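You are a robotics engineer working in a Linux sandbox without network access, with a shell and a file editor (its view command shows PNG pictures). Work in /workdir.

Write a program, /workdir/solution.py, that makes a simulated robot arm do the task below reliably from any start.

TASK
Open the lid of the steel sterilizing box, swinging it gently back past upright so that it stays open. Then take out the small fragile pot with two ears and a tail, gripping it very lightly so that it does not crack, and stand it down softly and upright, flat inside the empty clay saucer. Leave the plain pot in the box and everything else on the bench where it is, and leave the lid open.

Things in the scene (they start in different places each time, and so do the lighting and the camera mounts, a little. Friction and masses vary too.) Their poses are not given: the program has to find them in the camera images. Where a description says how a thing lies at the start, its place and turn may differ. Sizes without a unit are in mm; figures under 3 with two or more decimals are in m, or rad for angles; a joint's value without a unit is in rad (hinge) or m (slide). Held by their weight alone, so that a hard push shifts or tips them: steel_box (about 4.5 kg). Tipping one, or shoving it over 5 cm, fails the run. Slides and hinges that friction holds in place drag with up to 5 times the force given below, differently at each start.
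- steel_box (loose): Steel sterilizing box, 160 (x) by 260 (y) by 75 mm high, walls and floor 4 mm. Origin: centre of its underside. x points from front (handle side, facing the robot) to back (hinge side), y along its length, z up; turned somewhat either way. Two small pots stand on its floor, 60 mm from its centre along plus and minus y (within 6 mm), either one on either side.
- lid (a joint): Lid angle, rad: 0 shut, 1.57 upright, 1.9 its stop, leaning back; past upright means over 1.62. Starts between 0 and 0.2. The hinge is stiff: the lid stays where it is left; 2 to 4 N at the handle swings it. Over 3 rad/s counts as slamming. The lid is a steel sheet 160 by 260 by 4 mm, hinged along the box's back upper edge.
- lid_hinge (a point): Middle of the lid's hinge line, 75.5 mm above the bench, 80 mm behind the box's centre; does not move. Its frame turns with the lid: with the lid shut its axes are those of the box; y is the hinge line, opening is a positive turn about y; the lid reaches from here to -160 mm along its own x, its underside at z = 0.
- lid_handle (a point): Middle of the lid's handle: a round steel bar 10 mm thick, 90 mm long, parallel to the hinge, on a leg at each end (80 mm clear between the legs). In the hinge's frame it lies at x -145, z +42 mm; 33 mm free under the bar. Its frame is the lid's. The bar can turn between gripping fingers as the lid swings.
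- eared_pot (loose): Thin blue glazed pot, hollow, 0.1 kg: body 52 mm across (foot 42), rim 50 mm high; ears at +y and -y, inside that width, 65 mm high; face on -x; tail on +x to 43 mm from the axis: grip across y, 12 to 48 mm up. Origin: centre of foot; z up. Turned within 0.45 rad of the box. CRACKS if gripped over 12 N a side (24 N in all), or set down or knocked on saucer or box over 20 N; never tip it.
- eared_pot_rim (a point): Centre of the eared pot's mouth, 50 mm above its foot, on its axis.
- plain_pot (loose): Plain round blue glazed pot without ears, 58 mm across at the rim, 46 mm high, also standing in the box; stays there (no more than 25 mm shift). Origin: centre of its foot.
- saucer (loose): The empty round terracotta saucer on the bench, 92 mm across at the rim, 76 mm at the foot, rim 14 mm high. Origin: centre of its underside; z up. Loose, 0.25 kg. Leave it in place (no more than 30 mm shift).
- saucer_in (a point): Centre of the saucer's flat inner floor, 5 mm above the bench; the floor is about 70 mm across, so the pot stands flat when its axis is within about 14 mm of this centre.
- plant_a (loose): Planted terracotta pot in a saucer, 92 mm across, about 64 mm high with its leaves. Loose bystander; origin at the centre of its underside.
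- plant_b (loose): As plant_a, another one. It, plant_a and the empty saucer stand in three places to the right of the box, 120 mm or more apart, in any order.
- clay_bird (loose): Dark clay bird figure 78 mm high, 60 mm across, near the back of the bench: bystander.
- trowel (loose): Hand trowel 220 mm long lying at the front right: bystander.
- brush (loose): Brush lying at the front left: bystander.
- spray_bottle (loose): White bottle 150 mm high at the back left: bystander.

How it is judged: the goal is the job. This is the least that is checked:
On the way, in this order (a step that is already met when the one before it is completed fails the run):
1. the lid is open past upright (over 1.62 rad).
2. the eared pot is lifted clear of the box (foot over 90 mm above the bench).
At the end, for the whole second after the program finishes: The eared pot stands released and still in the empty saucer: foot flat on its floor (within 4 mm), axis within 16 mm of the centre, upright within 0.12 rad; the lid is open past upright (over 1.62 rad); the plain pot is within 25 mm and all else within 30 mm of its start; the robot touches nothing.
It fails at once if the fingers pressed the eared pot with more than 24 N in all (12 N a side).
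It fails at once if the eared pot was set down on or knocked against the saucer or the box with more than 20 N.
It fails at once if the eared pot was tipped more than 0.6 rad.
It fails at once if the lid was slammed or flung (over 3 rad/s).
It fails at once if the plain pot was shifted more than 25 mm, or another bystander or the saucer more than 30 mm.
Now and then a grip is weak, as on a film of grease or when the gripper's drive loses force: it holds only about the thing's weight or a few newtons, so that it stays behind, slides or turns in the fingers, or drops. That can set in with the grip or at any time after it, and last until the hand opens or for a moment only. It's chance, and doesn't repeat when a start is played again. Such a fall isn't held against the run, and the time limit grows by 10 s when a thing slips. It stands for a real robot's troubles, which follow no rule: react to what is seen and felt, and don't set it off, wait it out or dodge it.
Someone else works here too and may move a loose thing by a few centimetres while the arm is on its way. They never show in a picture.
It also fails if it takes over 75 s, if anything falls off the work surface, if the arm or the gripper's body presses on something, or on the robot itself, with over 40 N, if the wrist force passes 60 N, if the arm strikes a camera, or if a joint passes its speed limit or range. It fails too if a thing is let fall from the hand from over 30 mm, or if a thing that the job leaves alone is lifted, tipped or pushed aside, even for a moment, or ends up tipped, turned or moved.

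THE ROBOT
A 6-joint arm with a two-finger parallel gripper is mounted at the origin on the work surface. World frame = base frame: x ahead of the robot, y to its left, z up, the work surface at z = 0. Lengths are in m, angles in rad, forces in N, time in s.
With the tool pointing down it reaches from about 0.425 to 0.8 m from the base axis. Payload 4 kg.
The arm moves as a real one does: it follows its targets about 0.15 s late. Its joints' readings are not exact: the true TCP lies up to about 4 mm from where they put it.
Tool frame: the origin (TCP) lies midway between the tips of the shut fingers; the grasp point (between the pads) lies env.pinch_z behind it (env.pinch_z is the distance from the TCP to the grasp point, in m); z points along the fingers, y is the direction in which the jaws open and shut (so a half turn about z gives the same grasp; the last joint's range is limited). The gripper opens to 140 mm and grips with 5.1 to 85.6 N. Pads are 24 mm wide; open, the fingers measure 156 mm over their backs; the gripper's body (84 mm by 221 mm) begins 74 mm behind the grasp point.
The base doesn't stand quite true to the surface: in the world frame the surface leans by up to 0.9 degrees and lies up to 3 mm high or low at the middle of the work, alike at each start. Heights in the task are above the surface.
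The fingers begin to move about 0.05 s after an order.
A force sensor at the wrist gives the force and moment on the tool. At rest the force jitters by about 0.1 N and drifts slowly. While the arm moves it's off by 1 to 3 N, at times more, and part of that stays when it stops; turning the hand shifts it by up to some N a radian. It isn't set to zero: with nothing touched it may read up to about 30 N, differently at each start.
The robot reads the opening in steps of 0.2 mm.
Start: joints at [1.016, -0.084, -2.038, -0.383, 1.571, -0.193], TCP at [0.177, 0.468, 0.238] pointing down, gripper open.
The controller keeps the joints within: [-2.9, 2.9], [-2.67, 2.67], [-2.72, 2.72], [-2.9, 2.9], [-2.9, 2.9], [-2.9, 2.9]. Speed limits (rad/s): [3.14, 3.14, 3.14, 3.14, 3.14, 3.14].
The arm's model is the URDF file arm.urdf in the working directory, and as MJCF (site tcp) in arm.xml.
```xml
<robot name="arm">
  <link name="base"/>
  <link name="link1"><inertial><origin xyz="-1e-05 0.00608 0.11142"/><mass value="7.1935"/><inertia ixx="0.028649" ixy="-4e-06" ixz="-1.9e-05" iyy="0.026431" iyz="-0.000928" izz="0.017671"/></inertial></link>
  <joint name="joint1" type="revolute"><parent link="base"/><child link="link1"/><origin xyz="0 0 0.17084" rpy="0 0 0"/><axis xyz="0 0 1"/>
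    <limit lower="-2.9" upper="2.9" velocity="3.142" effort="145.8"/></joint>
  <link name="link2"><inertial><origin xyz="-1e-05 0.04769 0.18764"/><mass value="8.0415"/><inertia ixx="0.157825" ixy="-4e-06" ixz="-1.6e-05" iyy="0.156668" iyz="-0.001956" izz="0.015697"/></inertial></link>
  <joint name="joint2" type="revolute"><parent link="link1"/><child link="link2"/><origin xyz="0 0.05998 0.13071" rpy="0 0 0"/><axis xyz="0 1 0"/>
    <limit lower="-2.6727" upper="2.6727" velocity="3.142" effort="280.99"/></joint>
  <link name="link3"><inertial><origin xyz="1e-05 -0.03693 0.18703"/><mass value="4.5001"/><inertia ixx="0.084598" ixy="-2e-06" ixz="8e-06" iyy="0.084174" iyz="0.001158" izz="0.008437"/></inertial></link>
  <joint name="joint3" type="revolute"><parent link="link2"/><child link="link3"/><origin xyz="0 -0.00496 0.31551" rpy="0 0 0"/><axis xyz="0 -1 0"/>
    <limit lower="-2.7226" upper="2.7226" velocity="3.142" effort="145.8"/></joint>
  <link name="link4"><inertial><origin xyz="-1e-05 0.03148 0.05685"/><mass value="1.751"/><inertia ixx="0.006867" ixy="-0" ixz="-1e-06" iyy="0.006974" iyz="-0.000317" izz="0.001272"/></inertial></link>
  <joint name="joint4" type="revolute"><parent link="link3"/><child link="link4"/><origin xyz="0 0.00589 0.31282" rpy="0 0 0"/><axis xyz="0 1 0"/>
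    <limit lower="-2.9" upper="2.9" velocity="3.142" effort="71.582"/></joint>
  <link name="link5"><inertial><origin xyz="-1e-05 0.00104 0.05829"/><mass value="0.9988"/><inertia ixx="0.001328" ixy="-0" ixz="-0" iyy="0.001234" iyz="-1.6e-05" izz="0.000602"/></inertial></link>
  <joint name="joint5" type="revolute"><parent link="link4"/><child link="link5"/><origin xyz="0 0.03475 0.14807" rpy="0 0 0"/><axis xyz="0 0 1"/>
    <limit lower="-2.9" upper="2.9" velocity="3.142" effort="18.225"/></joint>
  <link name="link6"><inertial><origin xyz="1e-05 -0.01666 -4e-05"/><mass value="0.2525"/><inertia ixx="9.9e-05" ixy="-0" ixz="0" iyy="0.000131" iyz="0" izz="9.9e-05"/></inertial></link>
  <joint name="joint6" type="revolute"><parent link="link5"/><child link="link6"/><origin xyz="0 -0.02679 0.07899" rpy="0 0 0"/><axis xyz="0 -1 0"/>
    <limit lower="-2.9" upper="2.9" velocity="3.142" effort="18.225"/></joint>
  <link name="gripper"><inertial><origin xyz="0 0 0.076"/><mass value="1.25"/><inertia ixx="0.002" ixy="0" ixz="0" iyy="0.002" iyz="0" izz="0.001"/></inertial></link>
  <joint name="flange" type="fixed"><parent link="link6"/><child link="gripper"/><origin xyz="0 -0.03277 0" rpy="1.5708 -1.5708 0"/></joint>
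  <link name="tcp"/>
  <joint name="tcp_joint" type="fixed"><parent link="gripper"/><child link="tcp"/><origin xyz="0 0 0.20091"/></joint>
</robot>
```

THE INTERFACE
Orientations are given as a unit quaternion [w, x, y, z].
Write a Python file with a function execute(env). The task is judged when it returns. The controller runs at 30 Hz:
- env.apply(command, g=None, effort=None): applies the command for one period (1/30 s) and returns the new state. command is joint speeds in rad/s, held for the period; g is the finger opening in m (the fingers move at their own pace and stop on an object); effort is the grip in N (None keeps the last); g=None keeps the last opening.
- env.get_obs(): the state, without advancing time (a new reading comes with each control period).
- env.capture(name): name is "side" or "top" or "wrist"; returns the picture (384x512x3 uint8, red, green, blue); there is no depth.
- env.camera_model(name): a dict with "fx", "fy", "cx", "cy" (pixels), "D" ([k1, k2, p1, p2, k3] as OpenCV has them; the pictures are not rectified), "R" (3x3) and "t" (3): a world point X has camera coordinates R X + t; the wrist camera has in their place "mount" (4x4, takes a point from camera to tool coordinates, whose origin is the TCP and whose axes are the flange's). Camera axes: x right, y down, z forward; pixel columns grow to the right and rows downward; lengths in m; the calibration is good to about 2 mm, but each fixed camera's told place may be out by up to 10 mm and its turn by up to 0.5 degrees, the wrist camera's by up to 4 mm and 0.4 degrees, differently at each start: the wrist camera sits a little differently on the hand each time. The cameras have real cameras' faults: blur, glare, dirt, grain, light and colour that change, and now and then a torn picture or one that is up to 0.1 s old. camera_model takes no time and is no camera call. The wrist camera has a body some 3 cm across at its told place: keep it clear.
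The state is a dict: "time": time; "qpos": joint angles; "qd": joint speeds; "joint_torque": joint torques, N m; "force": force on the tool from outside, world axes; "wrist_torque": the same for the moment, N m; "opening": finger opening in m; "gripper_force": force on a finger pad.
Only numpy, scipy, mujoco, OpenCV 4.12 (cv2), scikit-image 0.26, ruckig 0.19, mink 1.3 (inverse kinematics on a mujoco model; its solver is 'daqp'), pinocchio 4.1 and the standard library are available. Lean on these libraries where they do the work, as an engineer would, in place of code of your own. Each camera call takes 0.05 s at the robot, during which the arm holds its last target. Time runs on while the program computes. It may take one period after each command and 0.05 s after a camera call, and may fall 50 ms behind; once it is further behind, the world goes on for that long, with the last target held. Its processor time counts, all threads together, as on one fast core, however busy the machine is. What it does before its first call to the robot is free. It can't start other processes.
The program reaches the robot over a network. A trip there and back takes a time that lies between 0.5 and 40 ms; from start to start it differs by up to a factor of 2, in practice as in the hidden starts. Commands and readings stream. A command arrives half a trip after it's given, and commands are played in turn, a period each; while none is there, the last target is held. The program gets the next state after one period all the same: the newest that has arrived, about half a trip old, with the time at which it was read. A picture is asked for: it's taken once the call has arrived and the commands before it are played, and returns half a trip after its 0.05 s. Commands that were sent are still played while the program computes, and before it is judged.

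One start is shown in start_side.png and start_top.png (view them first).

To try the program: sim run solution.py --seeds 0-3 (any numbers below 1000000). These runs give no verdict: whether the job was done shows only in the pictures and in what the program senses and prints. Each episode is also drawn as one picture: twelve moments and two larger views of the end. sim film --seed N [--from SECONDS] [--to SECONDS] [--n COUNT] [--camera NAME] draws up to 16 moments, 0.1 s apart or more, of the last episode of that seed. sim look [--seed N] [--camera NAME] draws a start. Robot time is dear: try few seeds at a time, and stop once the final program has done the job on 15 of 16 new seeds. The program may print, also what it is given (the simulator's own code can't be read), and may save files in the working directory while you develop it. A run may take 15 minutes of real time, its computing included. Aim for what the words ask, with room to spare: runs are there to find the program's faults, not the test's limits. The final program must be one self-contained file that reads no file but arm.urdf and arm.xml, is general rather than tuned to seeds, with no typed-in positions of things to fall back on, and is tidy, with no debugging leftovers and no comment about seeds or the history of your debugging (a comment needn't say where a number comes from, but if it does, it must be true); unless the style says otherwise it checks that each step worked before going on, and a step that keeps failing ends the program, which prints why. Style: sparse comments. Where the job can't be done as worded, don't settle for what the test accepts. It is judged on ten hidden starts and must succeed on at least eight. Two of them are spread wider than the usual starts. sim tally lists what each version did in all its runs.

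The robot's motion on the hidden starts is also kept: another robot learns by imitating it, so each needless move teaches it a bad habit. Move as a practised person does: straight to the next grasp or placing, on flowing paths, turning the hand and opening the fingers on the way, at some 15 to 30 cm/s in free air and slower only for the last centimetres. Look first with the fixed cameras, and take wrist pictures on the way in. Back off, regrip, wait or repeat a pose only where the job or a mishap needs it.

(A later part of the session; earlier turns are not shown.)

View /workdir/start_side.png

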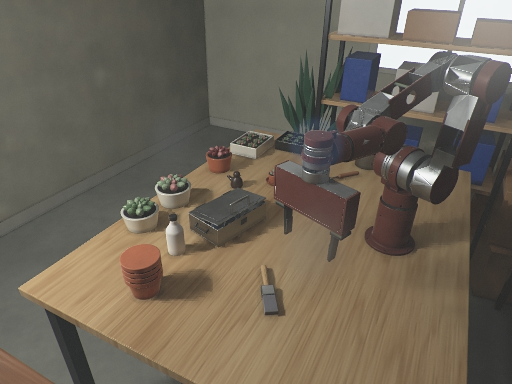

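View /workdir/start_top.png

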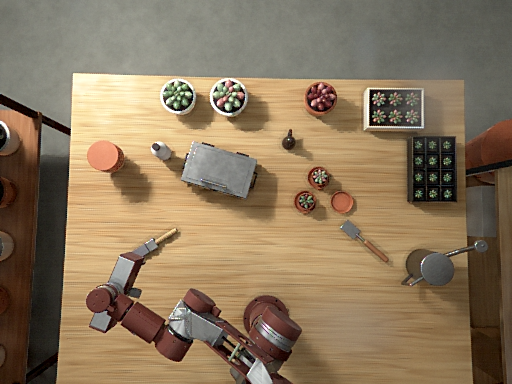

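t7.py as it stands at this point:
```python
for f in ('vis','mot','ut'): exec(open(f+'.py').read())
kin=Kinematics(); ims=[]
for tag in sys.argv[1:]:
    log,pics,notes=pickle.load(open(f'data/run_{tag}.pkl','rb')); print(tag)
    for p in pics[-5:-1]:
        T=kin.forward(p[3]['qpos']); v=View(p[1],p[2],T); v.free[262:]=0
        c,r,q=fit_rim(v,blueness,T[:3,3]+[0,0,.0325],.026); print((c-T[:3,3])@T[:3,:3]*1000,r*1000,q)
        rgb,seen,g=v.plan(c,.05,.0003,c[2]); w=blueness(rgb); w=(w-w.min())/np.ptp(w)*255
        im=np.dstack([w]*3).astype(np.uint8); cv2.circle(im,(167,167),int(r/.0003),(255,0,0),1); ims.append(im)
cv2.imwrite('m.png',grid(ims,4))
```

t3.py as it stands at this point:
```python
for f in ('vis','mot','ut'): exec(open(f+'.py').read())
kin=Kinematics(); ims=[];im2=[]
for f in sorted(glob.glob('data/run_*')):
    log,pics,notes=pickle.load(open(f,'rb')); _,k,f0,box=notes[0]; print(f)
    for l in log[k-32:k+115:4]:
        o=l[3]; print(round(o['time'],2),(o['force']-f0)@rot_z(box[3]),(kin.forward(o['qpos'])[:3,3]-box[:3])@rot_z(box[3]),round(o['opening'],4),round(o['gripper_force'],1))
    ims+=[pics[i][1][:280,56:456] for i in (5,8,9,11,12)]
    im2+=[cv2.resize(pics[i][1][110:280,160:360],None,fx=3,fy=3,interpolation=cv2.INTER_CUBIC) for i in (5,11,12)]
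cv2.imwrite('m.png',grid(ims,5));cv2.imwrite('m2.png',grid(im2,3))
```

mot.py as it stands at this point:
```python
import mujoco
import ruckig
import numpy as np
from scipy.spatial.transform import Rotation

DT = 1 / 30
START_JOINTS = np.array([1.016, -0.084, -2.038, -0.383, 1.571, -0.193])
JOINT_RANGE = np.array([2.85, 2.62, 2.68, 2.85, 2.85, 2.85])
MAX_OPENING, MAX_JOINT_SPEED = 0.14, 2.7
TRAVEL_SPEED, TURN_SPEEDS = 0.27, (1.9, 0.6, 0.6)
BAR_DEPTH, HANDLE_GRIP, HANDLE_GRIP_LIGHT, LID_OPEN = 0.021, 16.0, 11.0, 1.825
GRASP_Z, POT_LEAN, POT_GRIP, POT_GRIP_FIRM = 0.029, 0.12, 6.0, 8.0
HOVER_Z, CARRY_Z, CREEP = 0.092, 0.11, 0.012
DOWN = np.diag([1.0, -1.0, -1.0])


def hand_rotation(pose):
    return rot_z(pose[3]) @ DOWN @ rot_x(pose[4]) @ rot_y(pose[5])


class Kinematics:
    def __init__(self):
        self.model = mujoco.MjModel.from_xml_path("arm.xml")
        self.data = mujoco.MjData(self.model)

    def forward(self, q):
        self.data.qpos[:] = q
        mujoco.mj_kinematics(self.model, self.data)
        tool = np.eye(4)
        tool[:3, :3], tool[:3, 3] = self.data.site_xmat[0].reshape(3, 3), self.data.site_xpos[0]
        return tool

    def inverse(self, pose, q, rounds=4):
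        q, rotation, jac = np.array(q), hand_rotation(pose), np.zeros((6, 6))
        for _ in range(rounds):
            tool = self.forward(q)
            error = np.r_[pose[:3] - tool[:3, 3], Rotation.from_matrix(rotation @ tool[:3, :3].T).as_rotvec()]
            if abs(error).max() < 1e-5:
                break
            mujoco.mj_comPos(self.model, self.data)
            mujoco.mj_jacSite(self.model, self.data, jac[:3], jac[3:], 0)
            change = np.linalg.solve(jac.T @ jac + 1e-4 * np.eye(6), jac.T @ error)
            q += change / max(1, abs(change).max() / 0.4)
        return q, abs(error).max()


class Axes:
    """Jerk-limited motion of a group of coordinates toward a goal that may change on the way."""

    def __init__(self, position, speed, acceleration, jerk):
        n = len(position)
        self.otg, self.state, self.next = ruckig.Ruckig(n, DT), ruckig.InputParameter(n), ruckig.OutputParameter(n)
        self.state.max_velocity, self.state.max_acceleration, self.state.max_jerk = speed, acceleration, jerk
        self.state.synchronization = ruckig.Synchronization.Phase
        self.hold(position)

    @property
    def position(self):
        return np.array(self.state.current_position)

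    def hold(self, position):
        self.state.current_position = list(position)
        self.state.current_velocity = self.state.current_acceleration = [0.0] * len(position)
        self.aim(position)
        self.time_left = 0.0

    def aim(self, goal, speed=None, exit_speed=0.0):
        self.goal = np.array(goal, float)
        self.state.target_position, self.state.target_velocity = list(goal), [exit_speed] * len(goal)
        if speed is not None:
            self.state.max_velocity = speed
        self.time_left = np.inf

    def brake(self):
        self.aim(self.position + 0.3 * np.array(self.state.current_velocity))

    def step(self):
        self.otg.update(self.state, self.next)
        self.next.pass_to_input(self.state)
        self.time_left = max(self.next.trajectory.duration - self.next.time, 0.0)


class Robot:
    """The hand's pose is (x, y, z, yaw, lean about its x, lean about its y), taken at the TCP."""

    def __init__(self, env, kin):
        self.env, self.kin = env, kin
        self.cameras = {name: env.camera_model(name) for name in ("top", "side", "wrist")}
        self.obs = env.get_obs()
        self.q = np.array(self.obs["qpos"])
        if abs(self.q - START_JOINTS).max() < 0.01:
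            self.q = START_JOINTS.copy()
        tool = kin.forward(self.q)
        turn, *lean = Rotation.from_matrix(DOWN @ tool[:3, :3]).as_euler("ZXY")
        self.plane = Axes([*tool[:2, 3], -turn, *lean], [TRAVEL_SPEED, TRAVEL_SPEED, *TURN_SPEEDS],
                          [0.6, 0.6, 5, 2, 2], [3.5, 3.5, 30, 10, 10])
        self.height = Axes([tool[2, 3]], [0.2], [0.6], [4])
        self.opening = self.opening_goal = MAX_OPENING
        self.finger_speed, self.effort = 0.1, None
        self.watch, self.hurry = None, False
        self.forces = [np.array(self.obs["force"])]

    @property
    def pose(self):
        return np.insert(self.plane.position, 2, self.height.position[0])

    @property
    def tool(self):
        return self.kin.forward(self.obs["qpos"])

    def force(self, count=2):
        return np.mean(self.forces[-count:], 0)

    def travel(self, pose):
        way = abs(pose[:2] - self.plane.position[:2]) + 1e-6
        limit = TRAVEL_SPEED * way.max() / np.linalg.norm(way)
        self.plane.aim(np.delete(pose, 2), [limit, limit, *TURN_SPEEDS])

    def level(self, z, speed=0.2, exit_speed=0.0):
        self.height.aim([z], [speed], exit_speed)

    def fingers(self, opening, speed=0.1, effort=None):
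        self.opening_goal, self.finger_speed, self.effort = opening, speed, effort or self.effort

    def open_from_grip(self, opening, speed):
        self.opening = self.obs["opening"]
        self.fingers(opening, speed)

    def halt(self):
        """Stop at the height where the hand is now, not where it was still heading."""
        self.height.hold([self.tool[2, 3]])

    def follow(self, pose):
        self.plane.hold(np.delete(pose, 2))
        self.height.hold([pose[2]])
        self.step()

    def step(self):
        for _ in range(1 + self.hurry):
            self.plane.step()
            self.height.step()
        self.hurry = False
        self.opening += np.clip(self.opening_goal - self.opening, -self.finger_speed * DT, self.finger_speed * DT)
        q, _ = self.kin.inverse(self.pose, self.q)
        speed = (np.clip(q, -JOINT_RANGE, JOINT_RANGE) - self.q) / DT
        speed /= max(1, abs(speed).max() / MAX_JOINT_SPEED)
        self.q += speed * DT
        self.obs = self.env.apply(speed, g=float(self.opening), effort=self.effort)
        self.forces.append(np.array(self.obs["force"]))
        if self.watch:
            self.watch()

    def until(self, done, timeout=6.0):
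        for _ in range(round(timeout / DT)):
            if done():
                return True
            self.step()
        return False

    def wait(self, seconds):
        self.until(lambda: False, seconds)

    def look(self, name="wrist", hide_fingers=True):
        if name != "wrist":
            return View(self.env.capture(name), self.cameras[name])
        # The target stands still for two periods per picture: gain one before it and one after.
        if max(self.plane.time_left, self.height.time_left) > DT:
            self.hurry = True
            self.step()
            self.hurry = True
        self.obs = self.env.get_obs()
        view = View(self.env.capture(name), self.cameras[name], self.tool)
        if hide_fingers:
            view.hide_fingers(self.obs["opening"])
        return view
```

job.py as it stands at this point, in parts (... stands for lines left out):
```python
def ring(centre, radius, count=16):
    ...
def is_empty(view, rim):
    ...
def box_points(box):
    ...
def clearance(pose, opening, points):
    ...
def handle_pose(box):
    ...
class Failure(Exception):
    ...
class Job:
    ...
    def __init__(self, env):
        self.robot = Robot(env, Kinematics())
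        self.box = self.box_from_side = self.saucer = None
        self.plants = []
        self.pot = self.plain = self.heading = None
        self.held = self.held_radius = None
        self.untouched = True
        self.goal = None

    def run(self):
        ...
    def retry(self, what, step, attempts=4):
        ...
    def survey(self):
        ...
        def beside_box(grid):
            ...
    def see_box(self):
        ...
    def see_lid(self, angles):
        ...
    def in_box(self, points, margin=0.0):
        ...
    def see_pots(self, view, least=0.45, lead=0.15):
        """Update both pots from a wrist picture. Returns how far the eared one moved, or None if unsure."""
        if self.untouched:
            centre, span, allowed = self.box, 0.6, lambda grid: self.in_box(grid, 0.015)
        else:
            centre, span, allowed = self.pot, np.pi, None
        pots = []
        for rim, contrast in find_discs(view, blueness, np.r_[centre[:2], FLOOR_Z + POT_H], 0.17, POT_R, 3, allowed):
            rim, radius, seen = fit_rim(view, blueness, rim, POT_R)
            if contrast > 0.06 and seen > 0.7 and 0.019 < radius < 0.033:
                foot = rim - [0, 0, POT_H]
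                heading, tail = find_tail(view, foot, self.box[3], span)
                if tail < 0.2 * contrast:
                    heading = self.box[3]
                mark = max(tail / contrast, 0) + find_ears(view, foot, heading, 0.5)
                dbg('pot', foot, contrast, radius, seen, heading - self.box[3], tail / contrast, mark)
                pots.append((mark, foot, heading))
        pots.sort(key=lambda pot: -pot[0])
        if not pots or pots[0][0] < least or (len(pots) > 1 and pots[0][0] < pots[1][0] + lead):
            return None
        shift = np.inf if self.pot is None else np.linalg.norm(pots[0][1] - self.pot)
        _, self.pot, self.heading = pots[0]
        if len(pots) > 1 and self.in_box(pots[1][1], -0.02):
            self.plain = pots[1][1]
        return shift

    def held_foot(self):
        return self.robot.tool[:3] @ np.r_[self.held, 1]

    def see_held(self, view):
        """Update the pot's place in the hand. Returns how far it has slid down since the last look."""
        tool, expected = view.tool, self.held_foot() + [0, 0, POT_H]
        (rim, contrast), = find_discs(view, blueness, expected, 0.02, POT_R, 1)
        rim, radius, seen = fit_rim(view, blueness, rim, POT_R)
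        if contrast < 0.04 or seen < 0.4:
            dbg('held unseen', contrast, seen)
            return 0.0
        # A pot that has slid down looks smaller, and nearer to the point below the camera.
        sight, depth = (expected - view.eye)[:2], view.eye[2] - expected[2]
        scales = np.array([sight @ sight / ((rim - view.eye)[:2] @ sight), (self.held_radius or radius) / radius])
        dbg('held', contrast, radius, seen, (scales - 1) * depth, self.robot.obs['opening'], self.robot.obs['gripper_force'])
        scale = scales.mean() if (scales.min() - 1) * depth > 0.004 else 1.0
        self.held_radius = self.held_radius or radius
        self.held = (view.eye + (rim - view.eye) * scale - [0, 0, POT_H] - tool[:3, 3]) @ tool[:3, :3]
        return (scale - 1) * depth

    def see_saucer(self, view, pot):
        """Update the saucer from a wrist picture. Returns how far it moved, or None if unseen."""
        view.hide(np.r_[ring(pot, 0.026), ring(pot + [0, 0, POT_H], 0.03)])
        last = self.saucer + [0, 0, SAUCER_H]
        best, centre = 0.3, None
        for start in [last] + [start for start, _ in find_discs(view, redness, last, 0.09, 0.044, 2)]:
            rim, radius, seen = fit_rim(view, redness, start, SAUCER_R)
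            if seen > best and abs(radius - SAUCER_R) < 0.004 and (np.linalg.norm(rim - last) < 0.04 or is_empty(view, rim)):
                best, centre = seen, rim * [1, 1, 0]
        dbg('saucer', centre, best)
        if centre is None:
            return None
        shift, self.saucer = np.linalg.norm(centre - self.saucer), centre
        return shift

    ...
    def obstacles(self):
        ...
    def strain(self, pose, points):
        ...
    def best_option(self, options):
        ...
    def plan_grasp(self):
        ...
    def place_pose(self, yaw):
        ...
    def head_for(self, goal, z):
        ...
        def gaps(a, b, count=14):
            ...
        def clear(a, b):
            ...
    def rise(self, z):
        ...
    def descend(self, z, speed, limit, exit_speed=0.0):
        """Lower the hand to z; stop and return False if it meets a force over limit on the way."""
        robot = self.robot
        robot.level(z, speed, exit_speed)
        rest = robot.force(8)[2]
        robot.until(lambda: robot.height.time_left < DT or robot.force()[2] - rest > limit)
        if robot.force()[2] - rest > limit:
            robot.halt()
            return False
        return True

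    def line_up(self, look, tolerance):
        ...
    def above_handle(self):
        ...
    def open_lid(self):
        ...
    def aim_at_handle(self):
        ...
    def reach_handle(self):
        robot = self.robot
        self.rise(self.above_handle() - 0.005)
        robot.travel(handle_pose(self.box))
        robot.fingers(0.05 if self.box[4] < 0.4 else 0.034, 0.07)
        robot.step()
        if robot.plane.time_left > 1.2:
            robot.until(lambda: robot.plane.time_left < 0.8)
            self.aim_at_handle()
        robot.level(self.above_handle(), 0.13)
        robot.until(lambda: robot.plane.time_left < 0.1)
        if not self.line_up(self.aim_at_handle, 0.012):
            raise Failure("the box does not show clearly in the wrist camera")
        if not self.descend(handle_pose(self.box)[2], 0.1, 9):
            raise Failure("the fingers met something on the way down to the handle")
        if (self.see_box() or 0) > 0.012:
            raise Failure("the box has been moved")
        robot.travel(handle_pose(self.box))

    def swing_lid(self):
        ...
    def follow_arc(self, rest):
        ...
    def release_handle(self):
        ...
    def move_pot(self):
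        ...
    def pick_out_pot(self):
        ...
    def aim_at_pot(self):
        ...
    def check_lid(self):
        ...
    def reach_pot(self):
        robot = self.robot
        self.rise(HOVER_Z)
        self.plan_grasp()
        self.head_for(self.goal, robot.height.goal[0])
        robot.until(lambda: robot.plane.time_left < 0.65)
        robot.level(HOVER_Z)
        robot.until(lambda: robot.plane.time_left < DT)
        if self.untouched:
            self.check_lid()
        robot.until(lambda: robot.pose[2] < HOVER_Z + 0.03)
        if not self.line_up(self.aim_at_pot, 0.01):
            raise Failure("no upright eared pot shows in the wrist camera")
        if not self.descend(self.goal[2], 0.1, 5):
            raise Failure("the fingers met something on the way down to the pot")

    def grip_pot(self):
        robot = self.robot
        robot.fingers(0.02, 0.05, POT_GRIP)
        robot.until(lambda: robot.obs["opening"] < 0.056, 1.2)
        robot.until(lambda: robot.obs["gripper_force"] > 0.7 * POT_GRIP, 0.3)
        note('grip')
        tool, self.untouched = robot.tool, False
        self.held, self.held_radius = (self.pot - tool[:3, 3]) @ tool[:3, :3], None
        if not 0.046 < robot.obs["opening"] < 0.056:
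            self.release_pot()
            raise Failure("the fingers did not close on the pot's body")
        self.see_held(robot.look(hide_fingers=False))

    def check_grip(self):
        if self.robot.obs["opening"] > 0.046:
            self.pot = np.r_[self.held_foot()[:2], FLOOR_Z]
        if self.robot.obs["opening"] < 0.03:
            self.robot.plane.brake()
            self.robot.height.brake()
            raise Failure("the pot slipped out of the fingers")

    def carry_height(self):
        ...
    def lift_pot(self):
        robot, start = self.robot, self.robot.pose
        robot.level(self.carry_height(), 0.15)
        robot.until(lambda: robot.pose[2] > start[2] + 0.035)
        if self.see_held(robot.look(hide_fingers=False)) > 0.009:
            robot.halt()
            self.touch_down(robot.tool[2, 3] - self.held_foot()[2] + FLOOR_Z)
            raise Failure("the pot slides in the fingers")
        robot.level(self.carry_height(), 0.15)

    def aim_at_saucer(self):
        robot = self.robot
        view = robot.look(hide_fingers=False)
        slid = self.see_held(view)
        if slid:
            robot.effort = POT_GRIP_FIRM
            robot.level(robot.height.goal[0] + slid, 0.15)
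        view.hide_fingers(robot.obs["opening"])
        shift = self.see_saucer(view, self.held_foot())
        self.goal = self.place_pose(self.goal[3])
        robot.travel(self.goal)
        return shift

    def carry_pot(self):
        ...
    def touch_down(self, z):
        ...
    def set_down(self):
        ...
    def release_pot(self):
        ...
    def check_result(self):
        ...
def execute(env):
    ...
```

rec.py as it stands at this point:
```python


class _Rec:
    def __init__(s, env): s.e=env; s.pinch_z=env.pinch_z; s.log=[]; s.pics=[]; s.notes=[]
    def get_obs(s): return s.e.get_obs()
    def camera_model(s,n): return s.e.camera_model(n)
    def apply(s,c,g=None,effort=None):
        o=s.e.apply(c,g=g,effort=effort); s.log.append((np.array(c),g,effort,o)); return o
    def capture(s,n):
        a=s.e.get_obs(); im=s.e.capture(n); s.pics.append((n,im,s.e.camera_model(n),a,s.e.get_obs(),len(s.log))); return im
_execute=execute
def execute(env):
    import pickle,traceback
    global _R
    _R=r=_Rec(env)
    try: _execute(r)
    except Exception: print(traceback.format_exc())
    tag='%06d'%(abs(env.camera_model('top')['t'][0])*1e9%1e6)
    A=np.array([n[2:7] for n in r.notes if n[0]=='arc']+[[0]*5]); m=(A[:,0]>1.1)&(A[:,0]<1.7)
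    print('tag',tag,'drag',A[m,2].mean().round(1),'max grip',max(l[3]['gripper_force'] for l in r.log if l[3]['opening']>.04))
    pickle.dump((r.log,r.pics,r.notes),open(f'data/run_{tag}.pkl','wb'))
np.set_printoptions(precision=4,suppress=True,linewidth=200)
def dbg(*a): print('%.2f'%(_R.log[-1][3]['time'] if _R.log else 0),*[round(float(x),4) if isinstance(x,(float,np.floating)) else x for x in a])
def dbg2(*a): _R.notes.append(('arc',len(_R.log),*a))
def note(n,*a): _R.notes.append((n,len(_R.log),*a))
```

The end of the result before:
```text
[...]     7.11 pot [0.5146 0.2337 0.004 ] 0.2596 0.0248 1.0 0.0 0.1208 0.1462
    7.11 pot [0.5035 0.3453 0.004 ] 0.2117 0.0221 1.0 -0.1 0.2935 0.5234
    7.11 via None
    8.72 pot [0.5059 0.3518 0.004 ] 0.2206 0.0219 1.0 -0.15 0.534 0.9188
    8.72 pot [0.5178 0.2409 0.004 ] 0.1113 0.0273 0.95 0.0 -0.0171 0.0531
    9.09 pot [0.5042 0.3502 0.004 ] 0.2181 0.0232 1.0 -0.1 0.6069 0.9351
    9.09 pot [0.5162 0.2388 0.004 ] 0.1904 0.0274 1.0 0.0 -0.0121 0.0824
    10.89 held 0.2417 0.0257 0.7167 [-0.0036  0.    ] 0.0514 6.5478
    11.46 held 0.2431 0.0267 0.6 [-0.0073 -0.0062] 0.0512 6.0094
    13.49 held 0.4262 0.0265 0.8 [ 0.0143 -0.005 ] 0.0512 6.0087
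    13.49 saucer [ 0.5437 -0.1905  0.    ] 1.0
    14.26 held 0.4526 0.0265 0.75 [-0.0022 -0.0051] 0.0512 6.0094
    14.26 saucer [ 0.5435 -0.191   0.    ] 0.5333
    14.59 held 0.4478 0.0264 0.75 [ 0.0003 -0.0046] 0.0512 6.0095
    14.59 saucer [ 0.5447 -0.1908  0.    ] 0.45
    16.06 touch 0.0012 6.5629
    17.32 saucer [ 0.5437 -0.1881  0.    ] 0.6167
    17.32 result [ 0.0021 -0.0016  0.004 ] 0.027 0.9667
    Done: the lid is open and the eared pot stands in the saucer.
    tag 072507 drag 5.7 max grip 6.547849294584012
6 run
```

```bash
cd /workdir; cat > t7.py <<'E'
for f in ('vis','mot','ut'): exec(open(f+'.py').read())
kin=Kinematics(); ims=[]
for f in sorted(glob.glob('data/run_*')):
    log,pics,notes=pickle.load(open(f,'rb')); k=[n for n in notes if n[0]=='grip'][0][1]
    P=[p for p in pics if p[5]>=k and abs(p[3]['opening']-.051)<.003][:4]; print(f)
    for name,tint,R in (('blue',blueness,.026),('dark',lambda c:-brightness(c),.0215),('mix',lambda c:3*blueness(c)-brightness(c),.0215)):
        o=[]
        for p in P:
            T=kin.forward(p[3]['qpos']); v=View(p[1],p[2],T)
            c,r,q=fit_rim(v,blueness,T[:3,3]+[0,0,.0325],.026)
            c,r,q=fit_rim(v,tint,c,R); l=(c-T[:3,3])@T[:3,:3]*1000; o.append('%5.1f %5.1f r%4.1f q%.2f'%(l[0],l[1],r*1000,q))
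        print('  ',name,' | '.join(o))
    ims+=[cv2.resize((p[1][170:270,185:285]*(230/np.percentile(p[1][170:270,185:285],99))).clip(0,255).astype(np.uint8),None,fx=2.2,fy=2.2,interpolation=cv2.INTER_CUBIC) for p in P]
cv2.imwrite('m.png',grid(ims,8))
E
python t7.py
```

View /workdir/m.png

```text
data/run_002529.pkl
   blue  -1.5   1.5 r23.9 q0.62 |  -3.6  -0.5 r26.1 q0.58 |   1.7   2.4 r26.1 q0.72 |   1.6   1.8 r26.6 q0.68
   dark  -1.5   1.8 r23.9 q0.53 |  -1.3   1.8 r23.9 q0.53 |   1.9   1.5 r22.2 q0.48 |   1.5   1.8 r22.2 q0.52
   mix  -1.2   2.1 r23.6 q0.58 |  -1.1   2.0 r23.6 q0.58 |  -0.9   1.2 r25.0 q0.47 |   1.3   1.7 r22.4 q0.62
data/run_018822.pkl
   blue   1.1   1.9 r25.3 q0.68 |   0.6   1.6 r25.5 q0.73 |   3.5   2.3 r25.5 q0.80 |   3.5   2.1 r25.7 q0.77
   dark   4.9   0.5 r22.0 q0.67 |   3.8   0.9 r21.0 q0.63 |   2.8   1.6 r21.6 q0.70 |   2.7   1.7 r21.7 q0.68
   mix   4.8   0.5 r22.0 q0.72 |   4.2  -0.3 r21.6 q0.77 |   2.2   3.6 r22.8 q0.58 |   2.4   1.0 r22.3 q0.62
data/run_072507.pkl
   blue   1.7  -5.0 r26.4 q0.65 |  -0.5  -6.9 r26.8 q0.63 |   5.3  -4.1 r26.5 q0.80 |   4.4  -4.1 r26.5 q0.73
   dark   0.8  -2.5 r25.2 q0.52 |   4.8  -4.1 r20.8 q0.68 |   1.4  -4.3 r24.7 q0.60 |   4.4  -4.3 r22.6 q0.57
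   mix   1.4  -2.7 r24.6 q0.67 |   0.6  -3.7 r24.7 q0.63 |   1.5  -4.3 r24.6 q0.67 |   1.8  -4.5 r25.2 q0.48
data/run_154028.pkl
   blue   0.4   1.4 r25.4 q0.75 |   1.7   1.6 r25.6 q0.75 |   1.7   1.6 r25.7 q0.75 |   1.7   1.4 r25.9 q0.72
   dark   3.2   1.2 r22.8 q0.62 |   0.8   0.9 r22.4 q0.50 |   0.6   1.4 r22.3 q0.58 |   0.6   1.3 r22.4 q0.58
   mix   0.9   1.4 r24.8 q0.65 |   2.1   0.1 r23.9 q0.55 |  -1.2   1.3 r24.4 q0.57 |  -1.0   1.9 r24.0 q0.55
data/run_228032.pkl
   blue   0.8  -0.2 r25.7 q0.75 |   0.7  -0.1 r25.9 q0.75 |   1.3   0.0 r26.6 q0.73 |   1.6   0.0 r26.6 q0.75
   dark   2.6  -2.3 r23.0 q0.63 |   2.8  -2.0 r22.9 q0.67 |   1.1  -0.5 r22.4 q0.58 |   0.8  -0.1 r22.5 q0.62
   mix   2.0  -0.3 r24.6 q0.62 |   2.5   0.2 r24.3 q0.65 |   1.0  -0.6 r22.6 q0.63 |   0.8   0.0 r22.6 q0.63
data/run_312323.pkl
   blue   2.7   0.1 r23.9 q0.75 |   8.1   0.4 r25.3 q0.95 |   6.0   1.4 r25.4 q0.83 |   6.6   1.3 r26.0 q0.85
   dark   2.9   1.8 r23.9 q0.62 |   3.1   1.7 r23.7 q0.63 |   6.2   1.0 r21.7 q0.52 |   5.6   1.4 r21.8 q0.60
   mix   4.0   1.8 r22.9 q0.78 |   4.2   1.4 r22.8 q0.72 |   8.3   1.8 r23.8 q0.85 |   5.7   1.7 r21.7 q0.78
data/run_314228.pkl
   blue   1.1  -1.3 r21.9 q0.78 |   1.1  -1.5 r22.0 q0.77 |   3.0  -2.7 r25.7 q0.72 |   3.4  -2.7 r25.4 q0.73
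   dark   0.3  -1.8 r22.5 q0.58 |   0.5  -2.0 r22.5 q0.60 |   3.1  -2.0 r21.6 q0.63 |   3.0  -1.8 r21.7 q0.72
   mix   0.8  -1.5 r22.2 q0.70 |   0.8  -1.7 r22.3 q0.70 |   0.7  -1.3 r23.9 q0.70 |   0.9  -1.4 r23.8 q0.65
data/run_364283.pkl
   blue   1.4   1.1 r25.3 q0.65 |   1.4   1.3 r25.1 q0.70 |   3.0   1.8 r25.0 q0.72 |   3.1   1.7 r25.2 q0.80
   dark   3.2   0.9 r23.8 q0.58 |   2.7  -0.5 r23.0 q0.50 |   1.9   2.3 r21.8 q0.58 |   0.2   1.7 r23.3 q0.48
   mix   2.0   1.3 r24.8 q0.63 |   2.4   1.7 r24.2 q0.63 |   4.3   2.3 r24.2 q0.65 |   3.8   1.9 r24.8 q0.62
data/run_398304.pkl
   blue   3.6  -1.1 r24.7 q0.83 |   3.2  -1.1 r24.6 q0.80 |   3.1  -0.7 r25.6 q0.72 |   3.9  -0.7 r25.6 q0.72
   dark   2.2  -0.7 r24.4 q0.52 |   0.9  -0.7 r23.7 q0.50 |   3.0  -1.5 r22.2 q0.65 |   2.7  -1.4 r22.3 q0.60
   mix   3.1  -0.9 r24.5 q0.72 |   2.7  -0.7 r24.2 q0.73 |   4.9  -0.6 r24.4 q0.73 |   2.9  -2.1 r22.9 q0.57
data/run_632574.pkl
   blue   2.6   1.4 r25.7 q0.75 |   2.8   1.6 r25.2 q0.80 |   1.9   1.5 r26.0 q0.67 |   1.8   1.6 r25.9 q0.70
   dark  -0.2   1.0 r22.0 q0.55 |  -1.2   2.1 r24.1 q0.53 |   0.9   1.4 r22.5 q0.50 |  -0.9   1.6 r24.0 q0.48
   mix  -1.1   3.0 r24.0 q0.65 |  -0.8   2.0 r24.1 q0.58 |   1.6   2.4 r25.7 q0.53 |   1.3   2.8 r25.5 q0.62
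data/run_671010.pkl
   blue   2.2   0.6 r26.3 q0.75 |   2.5   0.5 r26.1 q0.75 |   2.5   0.7 r25.6 q0.75 |   2.4   1.3 r25.3 q0.75
   dark  -0.9   0.7 r21.9 q0.45 |  -1.8   1.5 r23.1 q0.50 |  -1.7   1.7 r24.2 q0.58 |  -1.4   1.4 r24.0 q0.48
   mix   0.1   0.1 r20.9 q0.57 |  -1.8   1.9 r23.1 q0.57 |  -1.1   1.3 r23.7 q0.55 |  -1.1   1.4 r23.9 q0.53
data/run_673842.pkl
   blue  -1.1  -1.6 r25.9 q0.67 |  -1.4  -1.4 r26.2 q0.67 |   3.3   0.5 r25.7 q0.82 |   3.8   0.3 r25.9 q0.78
   dark   5.7  -1.3 r21.5 q0.62 |   5.5  -1.4 r21.6 q0.62 |   3.6   0.6 r21.4 q0.57 |   3.4   1.3 r21.7 q0.60
   mix   4.9  -0.8 r22.0 q0.75 |   4.7  -1.1 r22.0 q0.75 |   3.6   0.5 r21.6 q0.67 |   3.7   2.3 r21.6 q0.83
data/run_691365.pkl
   blue  -0.2   1.2 r26.8 q0.73 |  -0.2   0.7 r26.8 q0.73 |   1.5   1.3 r26.3 q0.73 |   1.5   1.1 r26.4 q0.72
   dark   0.3   1.6 r21.1 q0.58 |   0.6   1.8 r21.2 q0.55 |   0.5   1.3 r22.5 q0.58 |   0.5   1.9 r22.5 q0.53
   mix   0.6   1.8 r21.7 q0.60 |   0.3   3.8 r22.5 q0.58 |  -0.0   3.2 r23.6 q0.58 |   3.3   2.3 r25.1 q0.67
data/run_834024.pkl
   blue   5.3  -0.1 r25.2 q0.82 |   5.4  -0.1 r25.3 q0.83 |   4.4  -0.6 r26.6 q0.77 |   4.4  -0.7 r27.0 q0.77
   dark   1.8  -0.6 r23.8 q0.58 |   1.9  -0.5 r23.8 q0.55 |   4.5  -0.9 r22.4 q0.67 |   3.9  -0.6 r22.5 q0.72
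   mix   2.2  -0.5 r23.6 q0.62 |   2.3  -0.5 r23.8 q0.63 |   4.7  -1.8 r23.0 q0.68 |   3.8  -0.8 r22.7 q0.68
```

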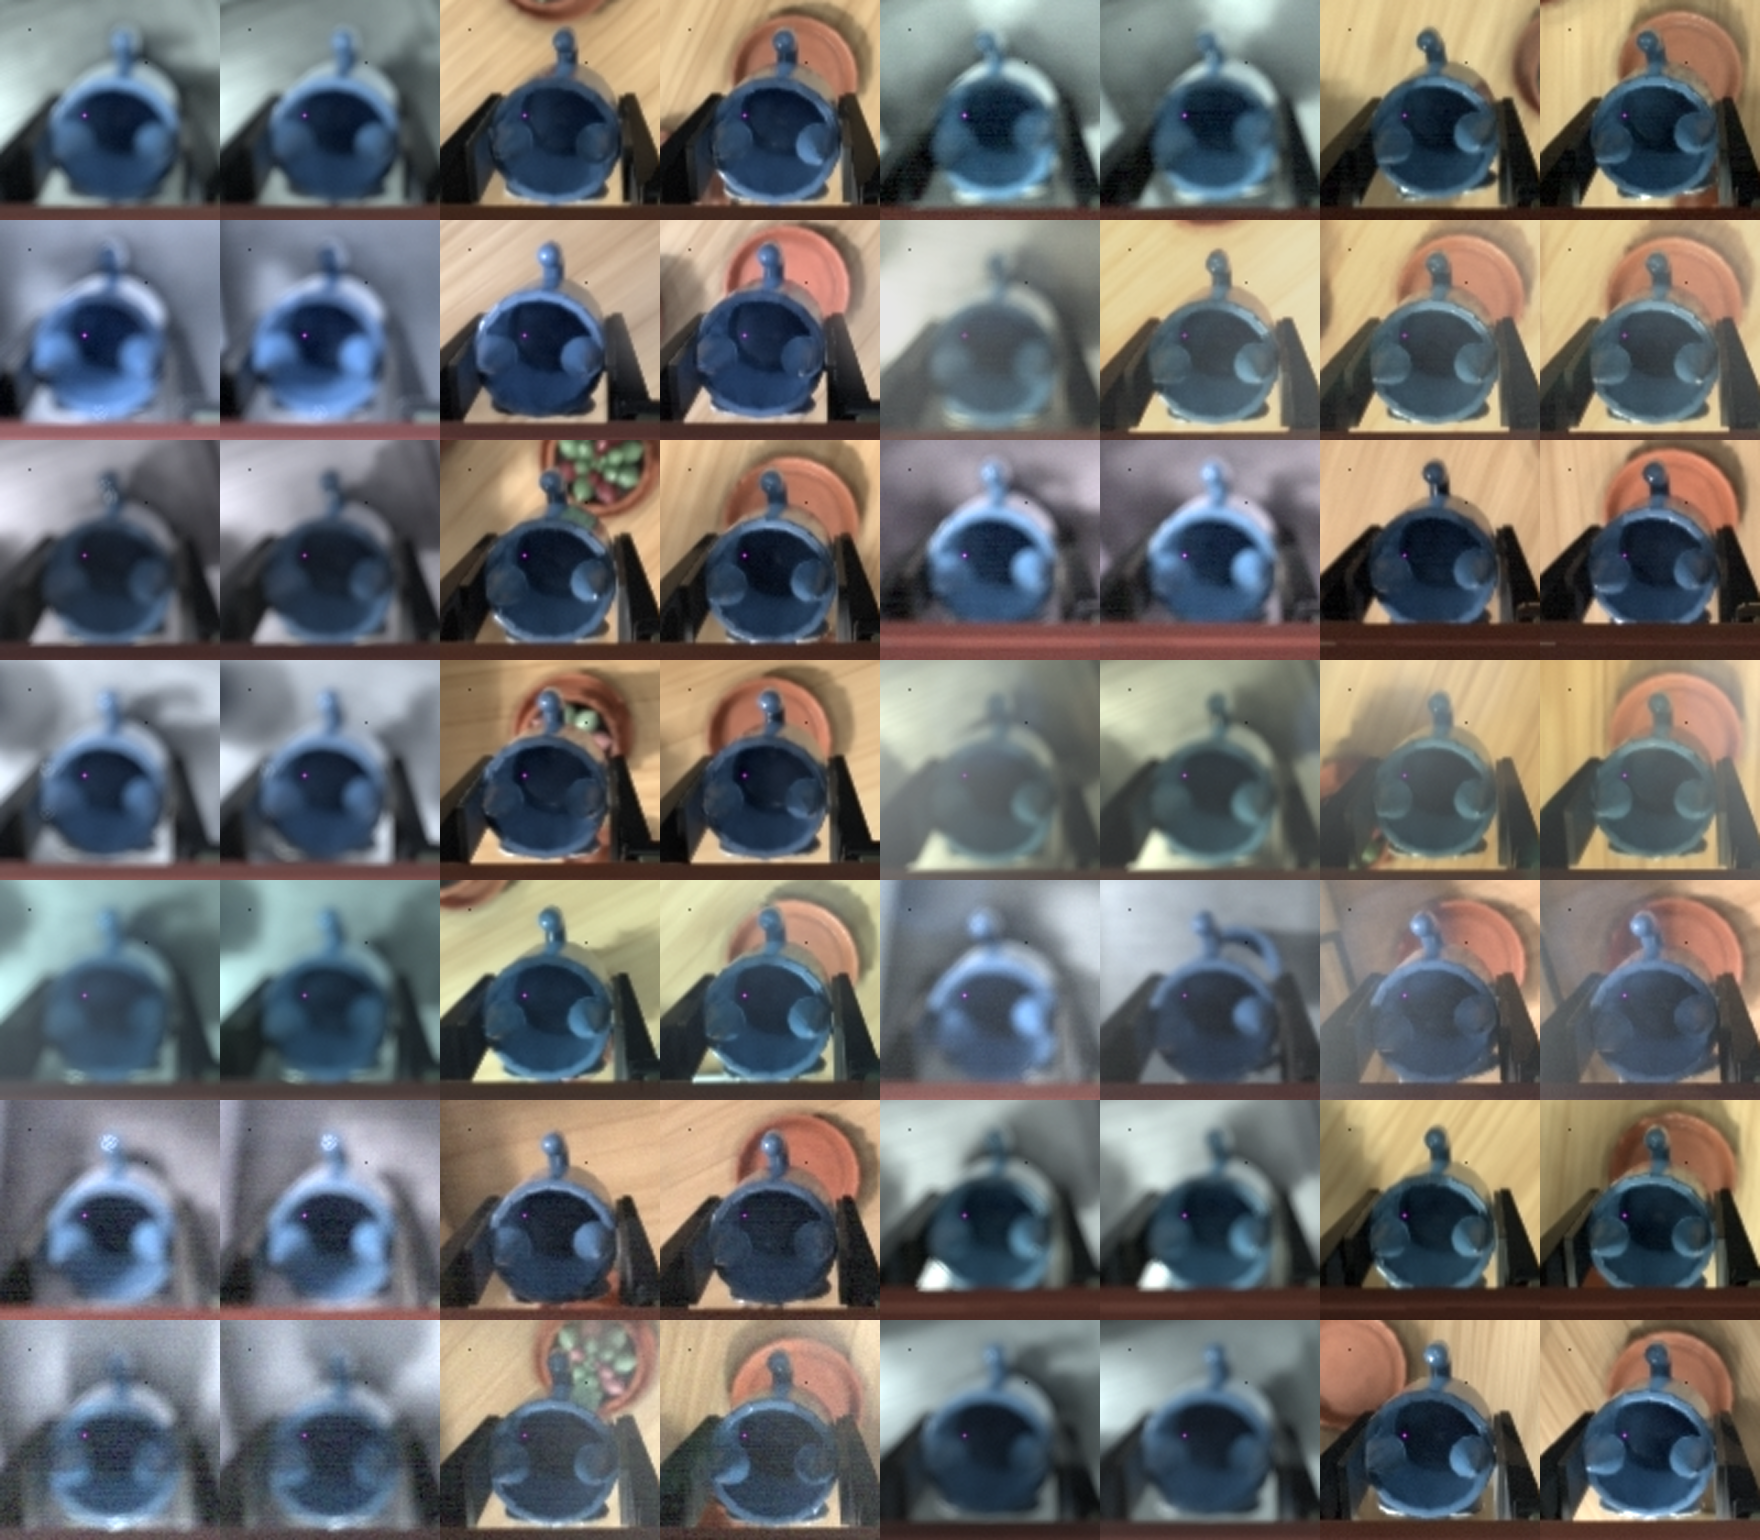

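```bash
cd /workdir; python - <<'E'
def sub(s,a,b):
    assert s.count(a)==1,(s.count(a),a); return s.replace(a,b)
s=open('vis.py').read()
s+='''

def slide_between(before, after, rim):
    """How far a held pot, its rim at the tool point rim, has slid down between two wrist pictures."""
    patches = []
    for view, half in ((before, 0.03), (after, 0.048)):
        centre = view.tool[:3] @ np.r_[rim, 1]
        rgb, seen, _ = view.plan(centre, half, 0.001)
        tint = blueness(rgb)
        patches.append(np.where(seen, tint, np.percentile(tint[seen], 25)))
    match = cv2.matchTemplate(patches[1], patches[0], cv2.TM_CCOEFF_NORMED)
    shift = (np.array(np.unravel_index(match.argmax(), match.shape)) - len(match) // 2) * 0.001
    sight = after.eye - centre
    return sight[2] * (shift @ sight[:2]) / (sight[:2] @ sight[:2])
'''
open('vis.py','w').write(s)
s=open('mot.py').read()
s=sub(s,"0.029, 0.12, 6.0, 8.0","0.029, 0.12, 5.3, 8.0")
open('mot.py','w').write(s)
s=open('job.py').read()
a=s.index("    def see_held"); b=s.index("    def see_saucer")
s=s[:a]+'''    def see_held(self, view):
        """Update the pot's place in the hand. Returns whether it has slid down, and so looks smaller."""
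        tool = view.tool
        expected = tool[:3] @ np.r_[self.gripped, 1] + [0, 0, POT_H]
        (rim, contrast), = find_discs(view, blueness, expected, 0.02, POT_R, 1)
        rim, radius, seen = fit_rim(view, blueness, rim, POT_R)
        dbg('held', contrast, radius, seen, self.robot.obs['opening'], self.robot.obs['gripper_force'])
        if contrast < 0.04 or seen < 0.4:
            return False
        # Inside the box the glaze mirrors the steel, and the rim's size cannot be trusted.
        slid = radius < 0.95 * POT_R and not self.in_box(rim, 0.04)
        if slid:
            rim = view.eye + (rim - view.eye) * min(POT_R / radius, 1.28)
        self.held = (rim - [0, 0, POT_H] - tool[:3, 3]) @ tool[:3, :3]
        return slid

'''+s[b:]
s=sub(s,"self.held = self.held_radius = None","self.gripped = self.held = None")
s=sub(s,"self.held, self.held_radius = (self.pot - tool[:3, 3]) @ tool[:3, :3], None","self.gripped = self.held = (self.pot - tool[:3, 3]) @ tool[:3, :3]")
s=sub(s,"        self.see_held(robot.look(hide_fingers=False))\n\n    def check_grip","\n    def check_grip")
a=s.index("        robot, start = self.robot, self.robot.pose\n        robot.level(self.carry_height()"); b=s.index("        view.hide_fingers(robot.obs")
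s=s[:a]+'''        robot, start = self.robot, self.robot.pose
        before = robot.look(hide_fingers=False)
        self.see_held(before)
        rim = self.held + before.tool[2, :3] * POT_H
        robot.level(self.carry_height(), 0.15)
        robot.until(lambda: robot.pose[2] > start[2] + 0.032)
        slide = slide_between(before, robot.look(hide_fingers=False), rim)
        dbg('slide', slide, robot.tool[2, 3] - start[2])
        if slide > 0.008:
            robot.halt()
            self.touch_down(min(start[2] + slide, robot.pose[2]))
            raise Failure("the pot slides in the fingers")

    def aim_at_saucer(self):
        robot = self.robot
        view = robot.look(hide_fingers=False)
        if self.see_held(view):
            robot.effort = POT_GRIP_FIRM
'''+s[b:]
s=sub(s,'''        robot = self.robot
        if robot.pose[2] > z + 0.014 and not self.descend(z + 0.009,''','''        robot = self.robot
        robot.effort = POT_GRIP
        if robot.pose[2] > z + 0.015 and not self.descend(z + 0.01,''')
s=sub(s,'''        self.head_for(self.goal, robot.height.goal[0])
''','''        if self.untouched:
            robot.travel(self.goal)
        else:
            self.head_for(self.goal, robot.height.goal[0])
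''')
open('job.py','w').write(s)
s=open('rec.py').read()
s=sub(s,"        o=s.e.apply(c,g=g,effort=effort);","        g,effort,fake=s.fault(g,effort)\n        o=dict(s.e.apply(c,g=g,effort=effort)); o.update(fake);")
s=sub(s,"    def get_obs(s): return s.e.get_obs()","""    mode=None; done=False; fake={}
    def get_obs(s): return {**s.e.get_obs(),**s.fake}
    def fault(s,g,effort):
        s.fake={}
        if s.done or not s.mode: return g,effort,{}
        name,t0,t1=s.mode; N=[n for n in s.notes if n[0]==name]
        if N:
            t=(len(s.log)-N[0][1])/30
            if t>t1 or g>(.02 if name=='swing' else .06) and t>.3: s.done=True
            elif t>=t0:
                g=(.011 if t0<.5 else .07) if name=='swing' else .0535
                if name=='grip': s.fake={'opening':.0514,'gripper_force':5.}
        return g,effort,s.fake""")
s=sub(s,"    try: _execute(r)","    r.mode=MODES.get('%06d'%(abs(env.camera_model('top')['t'][0])*1e9%1e6))\n    try: _execute(r)")
s+="MODES={}\n"
open('rec.py','w').write(s)
E
cat > t7.py <<'E'
for f in ('vis','mot','ut'): exec(open(f+'.py').read())
kin=Kinematics()
for f in sorted(glob.glob('data/run_*')):
    log,pics,notes=pickle.load(open(f,'rb')); k=[n for n in notes if n[0]=='grip'][0][1]
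    V=[View(p[1],p[2],kin.forward(p[3]['qpos'])) for p in pics if p[5]>=k and abs(p[3]['opening']-.051)<.003][:2]
    print(round(slide_between(*V,np.array([.002,0,-.0325]))*1000,1),end=' ')
E
python t7.py; echo
cat vis.py mot.py job.py rec.py > dev.py; echo "MODES={'934592':('swing',0,1.1),'444761':('swing',1.3,9),'072507':('grip',0,.9),'002529':('grip',2.0,2.3)}" >> dev.py
sim run dev.py --seeds 1,8,15,13 > out.txt; grep -v -e best -e drawn -e survey out.txt | cut -c1-170
```

```text
0.0 0.0 0.0 -1.0 0.0 0.0 0.0 0.0 -0.8 -2.2 0.0 0.0 0.0 0.0 
seed 1: ran (17.72 s, 0.05 s of it while the program computed)
  peaks (forces smoothed over 0.04 s; joint_speed as a share of its limit): {'wrist_N': 12.61, 'joint_speed': 0.54}
  printed:
    0.00 saucer [ 0.649  -0.2416  0.014 ] 0.1674 0.0445 1.0
    1.07 box [0.439  0.2697 0.0009 0.6625 0.1358] 0.7639
    1.79 box [0.4384 0.2683 0.0048 0.6633 0.1488] 0.918
    2.52 box [0.439  0.2678 0.0042 0.6661 0.1702] 1.0
    5.84 lid [-0.0021 -0.0013 -0.0002  0.0012  1.7719] 0.7394
    6.74 pot [0.4014 0.3109 0.004 ] 0.2237 0.0252 1.0 -0.2 0.2051 0.2676
    6.74 pot [0.476  0.2108 0.004 ] 0.1826 0.0233 0.9667 0.15 0.3433 0.6782
    7.92 open box [0.4364 0.2695 0.0029 0.6663 1.7783] 0.7273
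    7.92 pot [0.3965 0.3128 0.004 ] 0.2141 0.0255 1.0 0.0 -0.0758 0.13
    7.92 pot [0.4727 0.2178 0.004 ] 0.2083 0.0235 1.0 -0.15 0.5269 0.9173
    8.16 pot [0.3965 0.3132 0.004 ] 0.2202 0.0256 1.0 0.0 -0.0385 0.0956
    8.16 pot [0.4726 0.2169 0.004 ] 0.199 0.0239 1.0 -0.1 0.3766 0.709
    9.95 held 0.1662 0.0247 0.8167 0.0514 5.7306
    10.48 slide 0.0 0.0182
    12.35 held 0.4206 0.0264 0.8167 0.0514 5.3053
    12.35 saucer [ 0.6588 -0.2606  0.    ] 1.0
    13.21 held 0.4231 0.026 0.7667 0.0514 5.3059
    13.21 saucer [ 0.6567 -0.26    0.    ] 0.5
    13.50 held 0.4334 0.0261 0.7833 0.0514 5.3057
    13.50 saucer [ 0.6569 -0.2602  0.    ] 0.45
    15.12 touch -0.0001 4.2941
    16.36 saucer [ 0.6586 -0.2606  0.    ] 0.5833
    16.36 result [-0.0024 -0.0001  0.004 ] 0.027 0.95
    Done: the lid is open and the eared pot stands in the saucer.
    tag 934592 drag 6.4 max grip 5.730565739959275
seed 8: ran (21.09 s, 0.16 s of it while the program computed)
  peaks (forces smoothed over 0.04 s; joint_speed as a share of its limit): {'wrist_N': 18.54, 'joint_speed': 0.64}
  printed:
    0.00 saucer [ 0.4841 -0.2564  0.014 ] 0.1704 0.0452 0.95
    1.38 box [0.5003 0.2018 0.0015 0.2643 0.0668] 0.641
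    2.07 box [0.5008 0.1989 0.0028 0.2636 0.0919] 0.9194
    2.89 box [0.5002 0.1993 0.0033 0.2649 0.1165] 0.8393
    5.76 lid [-0.004   0.0007 -0.      0.0011  1.0026] 0.8196
    5.8 s: the handle is not in the fingers
    6.22 box [0.4965 0.1965 0.0003 0.2658 1.0051] 0.8333
    6.99 box [0.4959 0.1967 0.001  0.2639 1.0054] 0.8462
    9.19 lid [-0.0043  0.001   0.0001 -0.0058  1.8454] 0.7949
    10.12 pot [0.51   0.1375 0.004 ] 0.2084 0.024 1.0 0.0 -0.0132 0.1391
    10.12 pot [0.4841 0.2536 0.004 ] 0.1875 0.0213 0.9667 -0.05 0.3947 1.0865
    11.42 open box [0.4962 0.1978 0.0067 0.2662 1.8253] 0.7521
    11.42 pot [0.4818 0.2559 0.004 ] 0.1966 0.0217 1.0 -0.2 0.637 1.2188
    11.42 pot [0.5073 0.138  0.004 ] 0.184 0.025 1.0 0.0 -0.0111 0.3896
    11.65 pot [0.4805 0.2557 0.004 ] 0.2055 0.0223 1.0 -0.1 0.6976 1.2033
    11.65 pot [0.5081 0.139  0.004 ] 0.1796 0.026 1.0 0.0 -0.0109 0.2217
    11.65 pot [0.5798 0.0899 0.004 ] 0.0852 0.0248 0.75 0.0 0.0119 0.1807
    13.44 held 0.1756 0.0244 0.8333 0.0514 5.7251
    13.97 slide 0.0 0.0184
    15.93 held 0.3537 0.026 0.7333 0.0514 5.3034
    15.93 saucer [ 0.4835 -0.2506  0.    ] 1.0
    16.69 held 0.2977 0.0258 0.7333 0.0514 5.3043
    16.69 saucer [ 0.4832 -0.2496  0.    ] 0.4833
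    16.99 held 0.3348 0.0259 0.75 0.0514 5.3034
    16.99 saucer [ 0.4836 -0.2495  0.    ] 0.45
    18.49 touch 0.0015 6.0967
    19.73 saucer [ 0.4829 -0.2482  0.    ] 0.55
    19.73 result [ 0.0011 -0.0002  0.004 ] 0.0269 0.9833
    Done: the lid is open and the eared pot stands in the saucer.
    tag 444761 drag 5.3 max grip 5.725057035569989
seed 15: ran (22.04 s, 0.06 s of it while the program computed)
  peaks (forces smoothed over 0.04 s; joint_speed as a share of its limit): {'wrist_N': 23.52, 'joint_speed': 0.66}
  printed:
    0.00 saucer [ 0.5382 -0.1855  0.014 ] 0.1584 0.0453 1.0
    1.18 box [0.5136 0.2953 0.0013 0.0878 0.0465] 0.6903
    1.88 box [0.5122 0.2928 0.0061 0.0932 0.069 ] 0.9194
    2.74 box [0.5131 0.2926 0.0052 0.0972 0.0797] 1.0
    6.17 lid [-0.003  -0.0006 -0.0005  0.003   1.807 ] 0.7692
    7.11 pot [0.5146 0.2337 0.004 ] 0.2596 0.0248 1.0 0.0 0.1208 0.1462
    7.11 pot [0.5035 0.3453 0.004 ] 0.2117 0.0221 1.0 -0.1 0.2935 0.5234
    8.44 open box [0.5111 0.2925 0.0042 0.109  1.8323] 0.678
    8.44 pot [0.5061 0.3517 0.004 ] 0.2203 0.0219 1.0 -0.15 0.5309 0.9141
    8.44 pot [0.5174 0.2404 0.004 ] 0.1168 0.0267 1.0 0.0 0.0401 0.0648
    8.68 pot [0.5045 0.3509 0.004 ] 0.2198 0.0234 1.0 -0.1 0.507 0.9043
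    8.68 pot [0.5163 0.2393 0.004 ] 0.1794 0.0275 1.0 0.0 0.0045 0.0897
    10.47 held 0.2418 0.0265 0.6 0.0514 5.806
    11.01 slide 0.0168 0.019
    11.28 touch 0.015 22.7693
    11.6 s: the pot slides in the fingers
    12.38 pot [0.5166 0.2394 0.004 ] 0.2251 0.0271 1.0 0.0 0.1537 0.2127
    12.38 pot [0.5038 0.3584 0.004 ] 0.2221 0.024 1.0 0.1084 0.4493 0.9105
    14.14 held 0.2334 0.0273 0.65 0.0495 5.5221
    14.68 slide 0.0 0.0187
    16.81 held 0.4018 0.0266 0.7 0.0495 5.2989
    16.81 saucer [ 0.5415 -0.1904  0.    ] 1.0
    17.57 held 0.4413 0.0263 0.7 0.0495 5.2995
    17.57 saucer [ 0.5411 -0.1895  0.    ] 0.5
    17.88 held 0.4364 0.0263 0.7 0.0495 5.2996
    17.88 saucer [ 0.5416 -0.1895  0.    ] 0.45
    19.41 touch 0.0012 6.2997
    20.68 saucer [ 0.5425 -0.189   0.    ] 0.6
    20.68 result [-0.0014 -0.001   0.004 ] 0.0272 0.9667
    Done: the lid is open and the eared pot stands in the saucer.
    tag 072507 drag 5.7 max grip 5.806011834793026
seed 13: ran (18.99 s, 0.05 s of it while the program computed)
  peaks (forces smoothed over 0.04 s; joint_speed as a share of its limit): {'wrist_N': 16.41, 'joint_speed': 0.59}
  printed:
    0.00 saucer [ 0.5637 -0.2861  0.014 ] 0.1233 0.0427 0.95
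    1.31 box [0.4944 0.1934 0.0005 0.007  0.0399] 0.7115
    2.01 box [0.4919 0.1918 0.0057 0.0035 0.0574] 0.9355
    2.88 box [0.4917 0.191  0.0059 0.0021 0.063 ] 0.9286
    6.30 lid [ 0.0008 -0.001  -0.0001 -0.0095  1.8418] 0.8141
    7.23 pot [0.4881 0.2494 0.004 ] 0.2725 0.0265 1.0 0.0 0.1061 0.2157
    7.23 pot [0.4957 0.1315 0.004 ] 0.2181 0.0215 0.9333 -0.15 0.4532 0.791
    8.59 open box [0.4873 0.1858 0.0025 0.0104 1.8433] 0.7547
    8.59 pot [0.4915 0.1312 0.004 ] 0.2623 0.0218 1.0 -0.45 0.5926 1.1996
    8.82 pot [0.49   0.1325 0.004 ] 0.2612 0.0225 1.0 -0.45 0.6335 1.1652
    10.66 held 0.278 0.0264 0.5833 0.0508 5.3017
    11.19 slide 0.0 0.0182
    11.39 via [ 0.4893 -0.0142  0.     -0.2896  0.      0.12  ]
    12.86 held 0.4678 0.0259 0.75 0.0514 5.0
    12.86 saucer [ 0.5509 -0.3004  0.    ] 1.0
    14.2 s: the pot slipped out of the fingers
    15.8 s: no upright eared pot shows in the wrist camera
    16.8 s: no upright eared pot shows in the wrist camera
    17.7 s: no upright eared pot shows in the wrist camera
    Stopped: could not stand the eared pot in the saucer.
    tag 002529 drag 8.1 max grip 5.305169825342091
4 run
```

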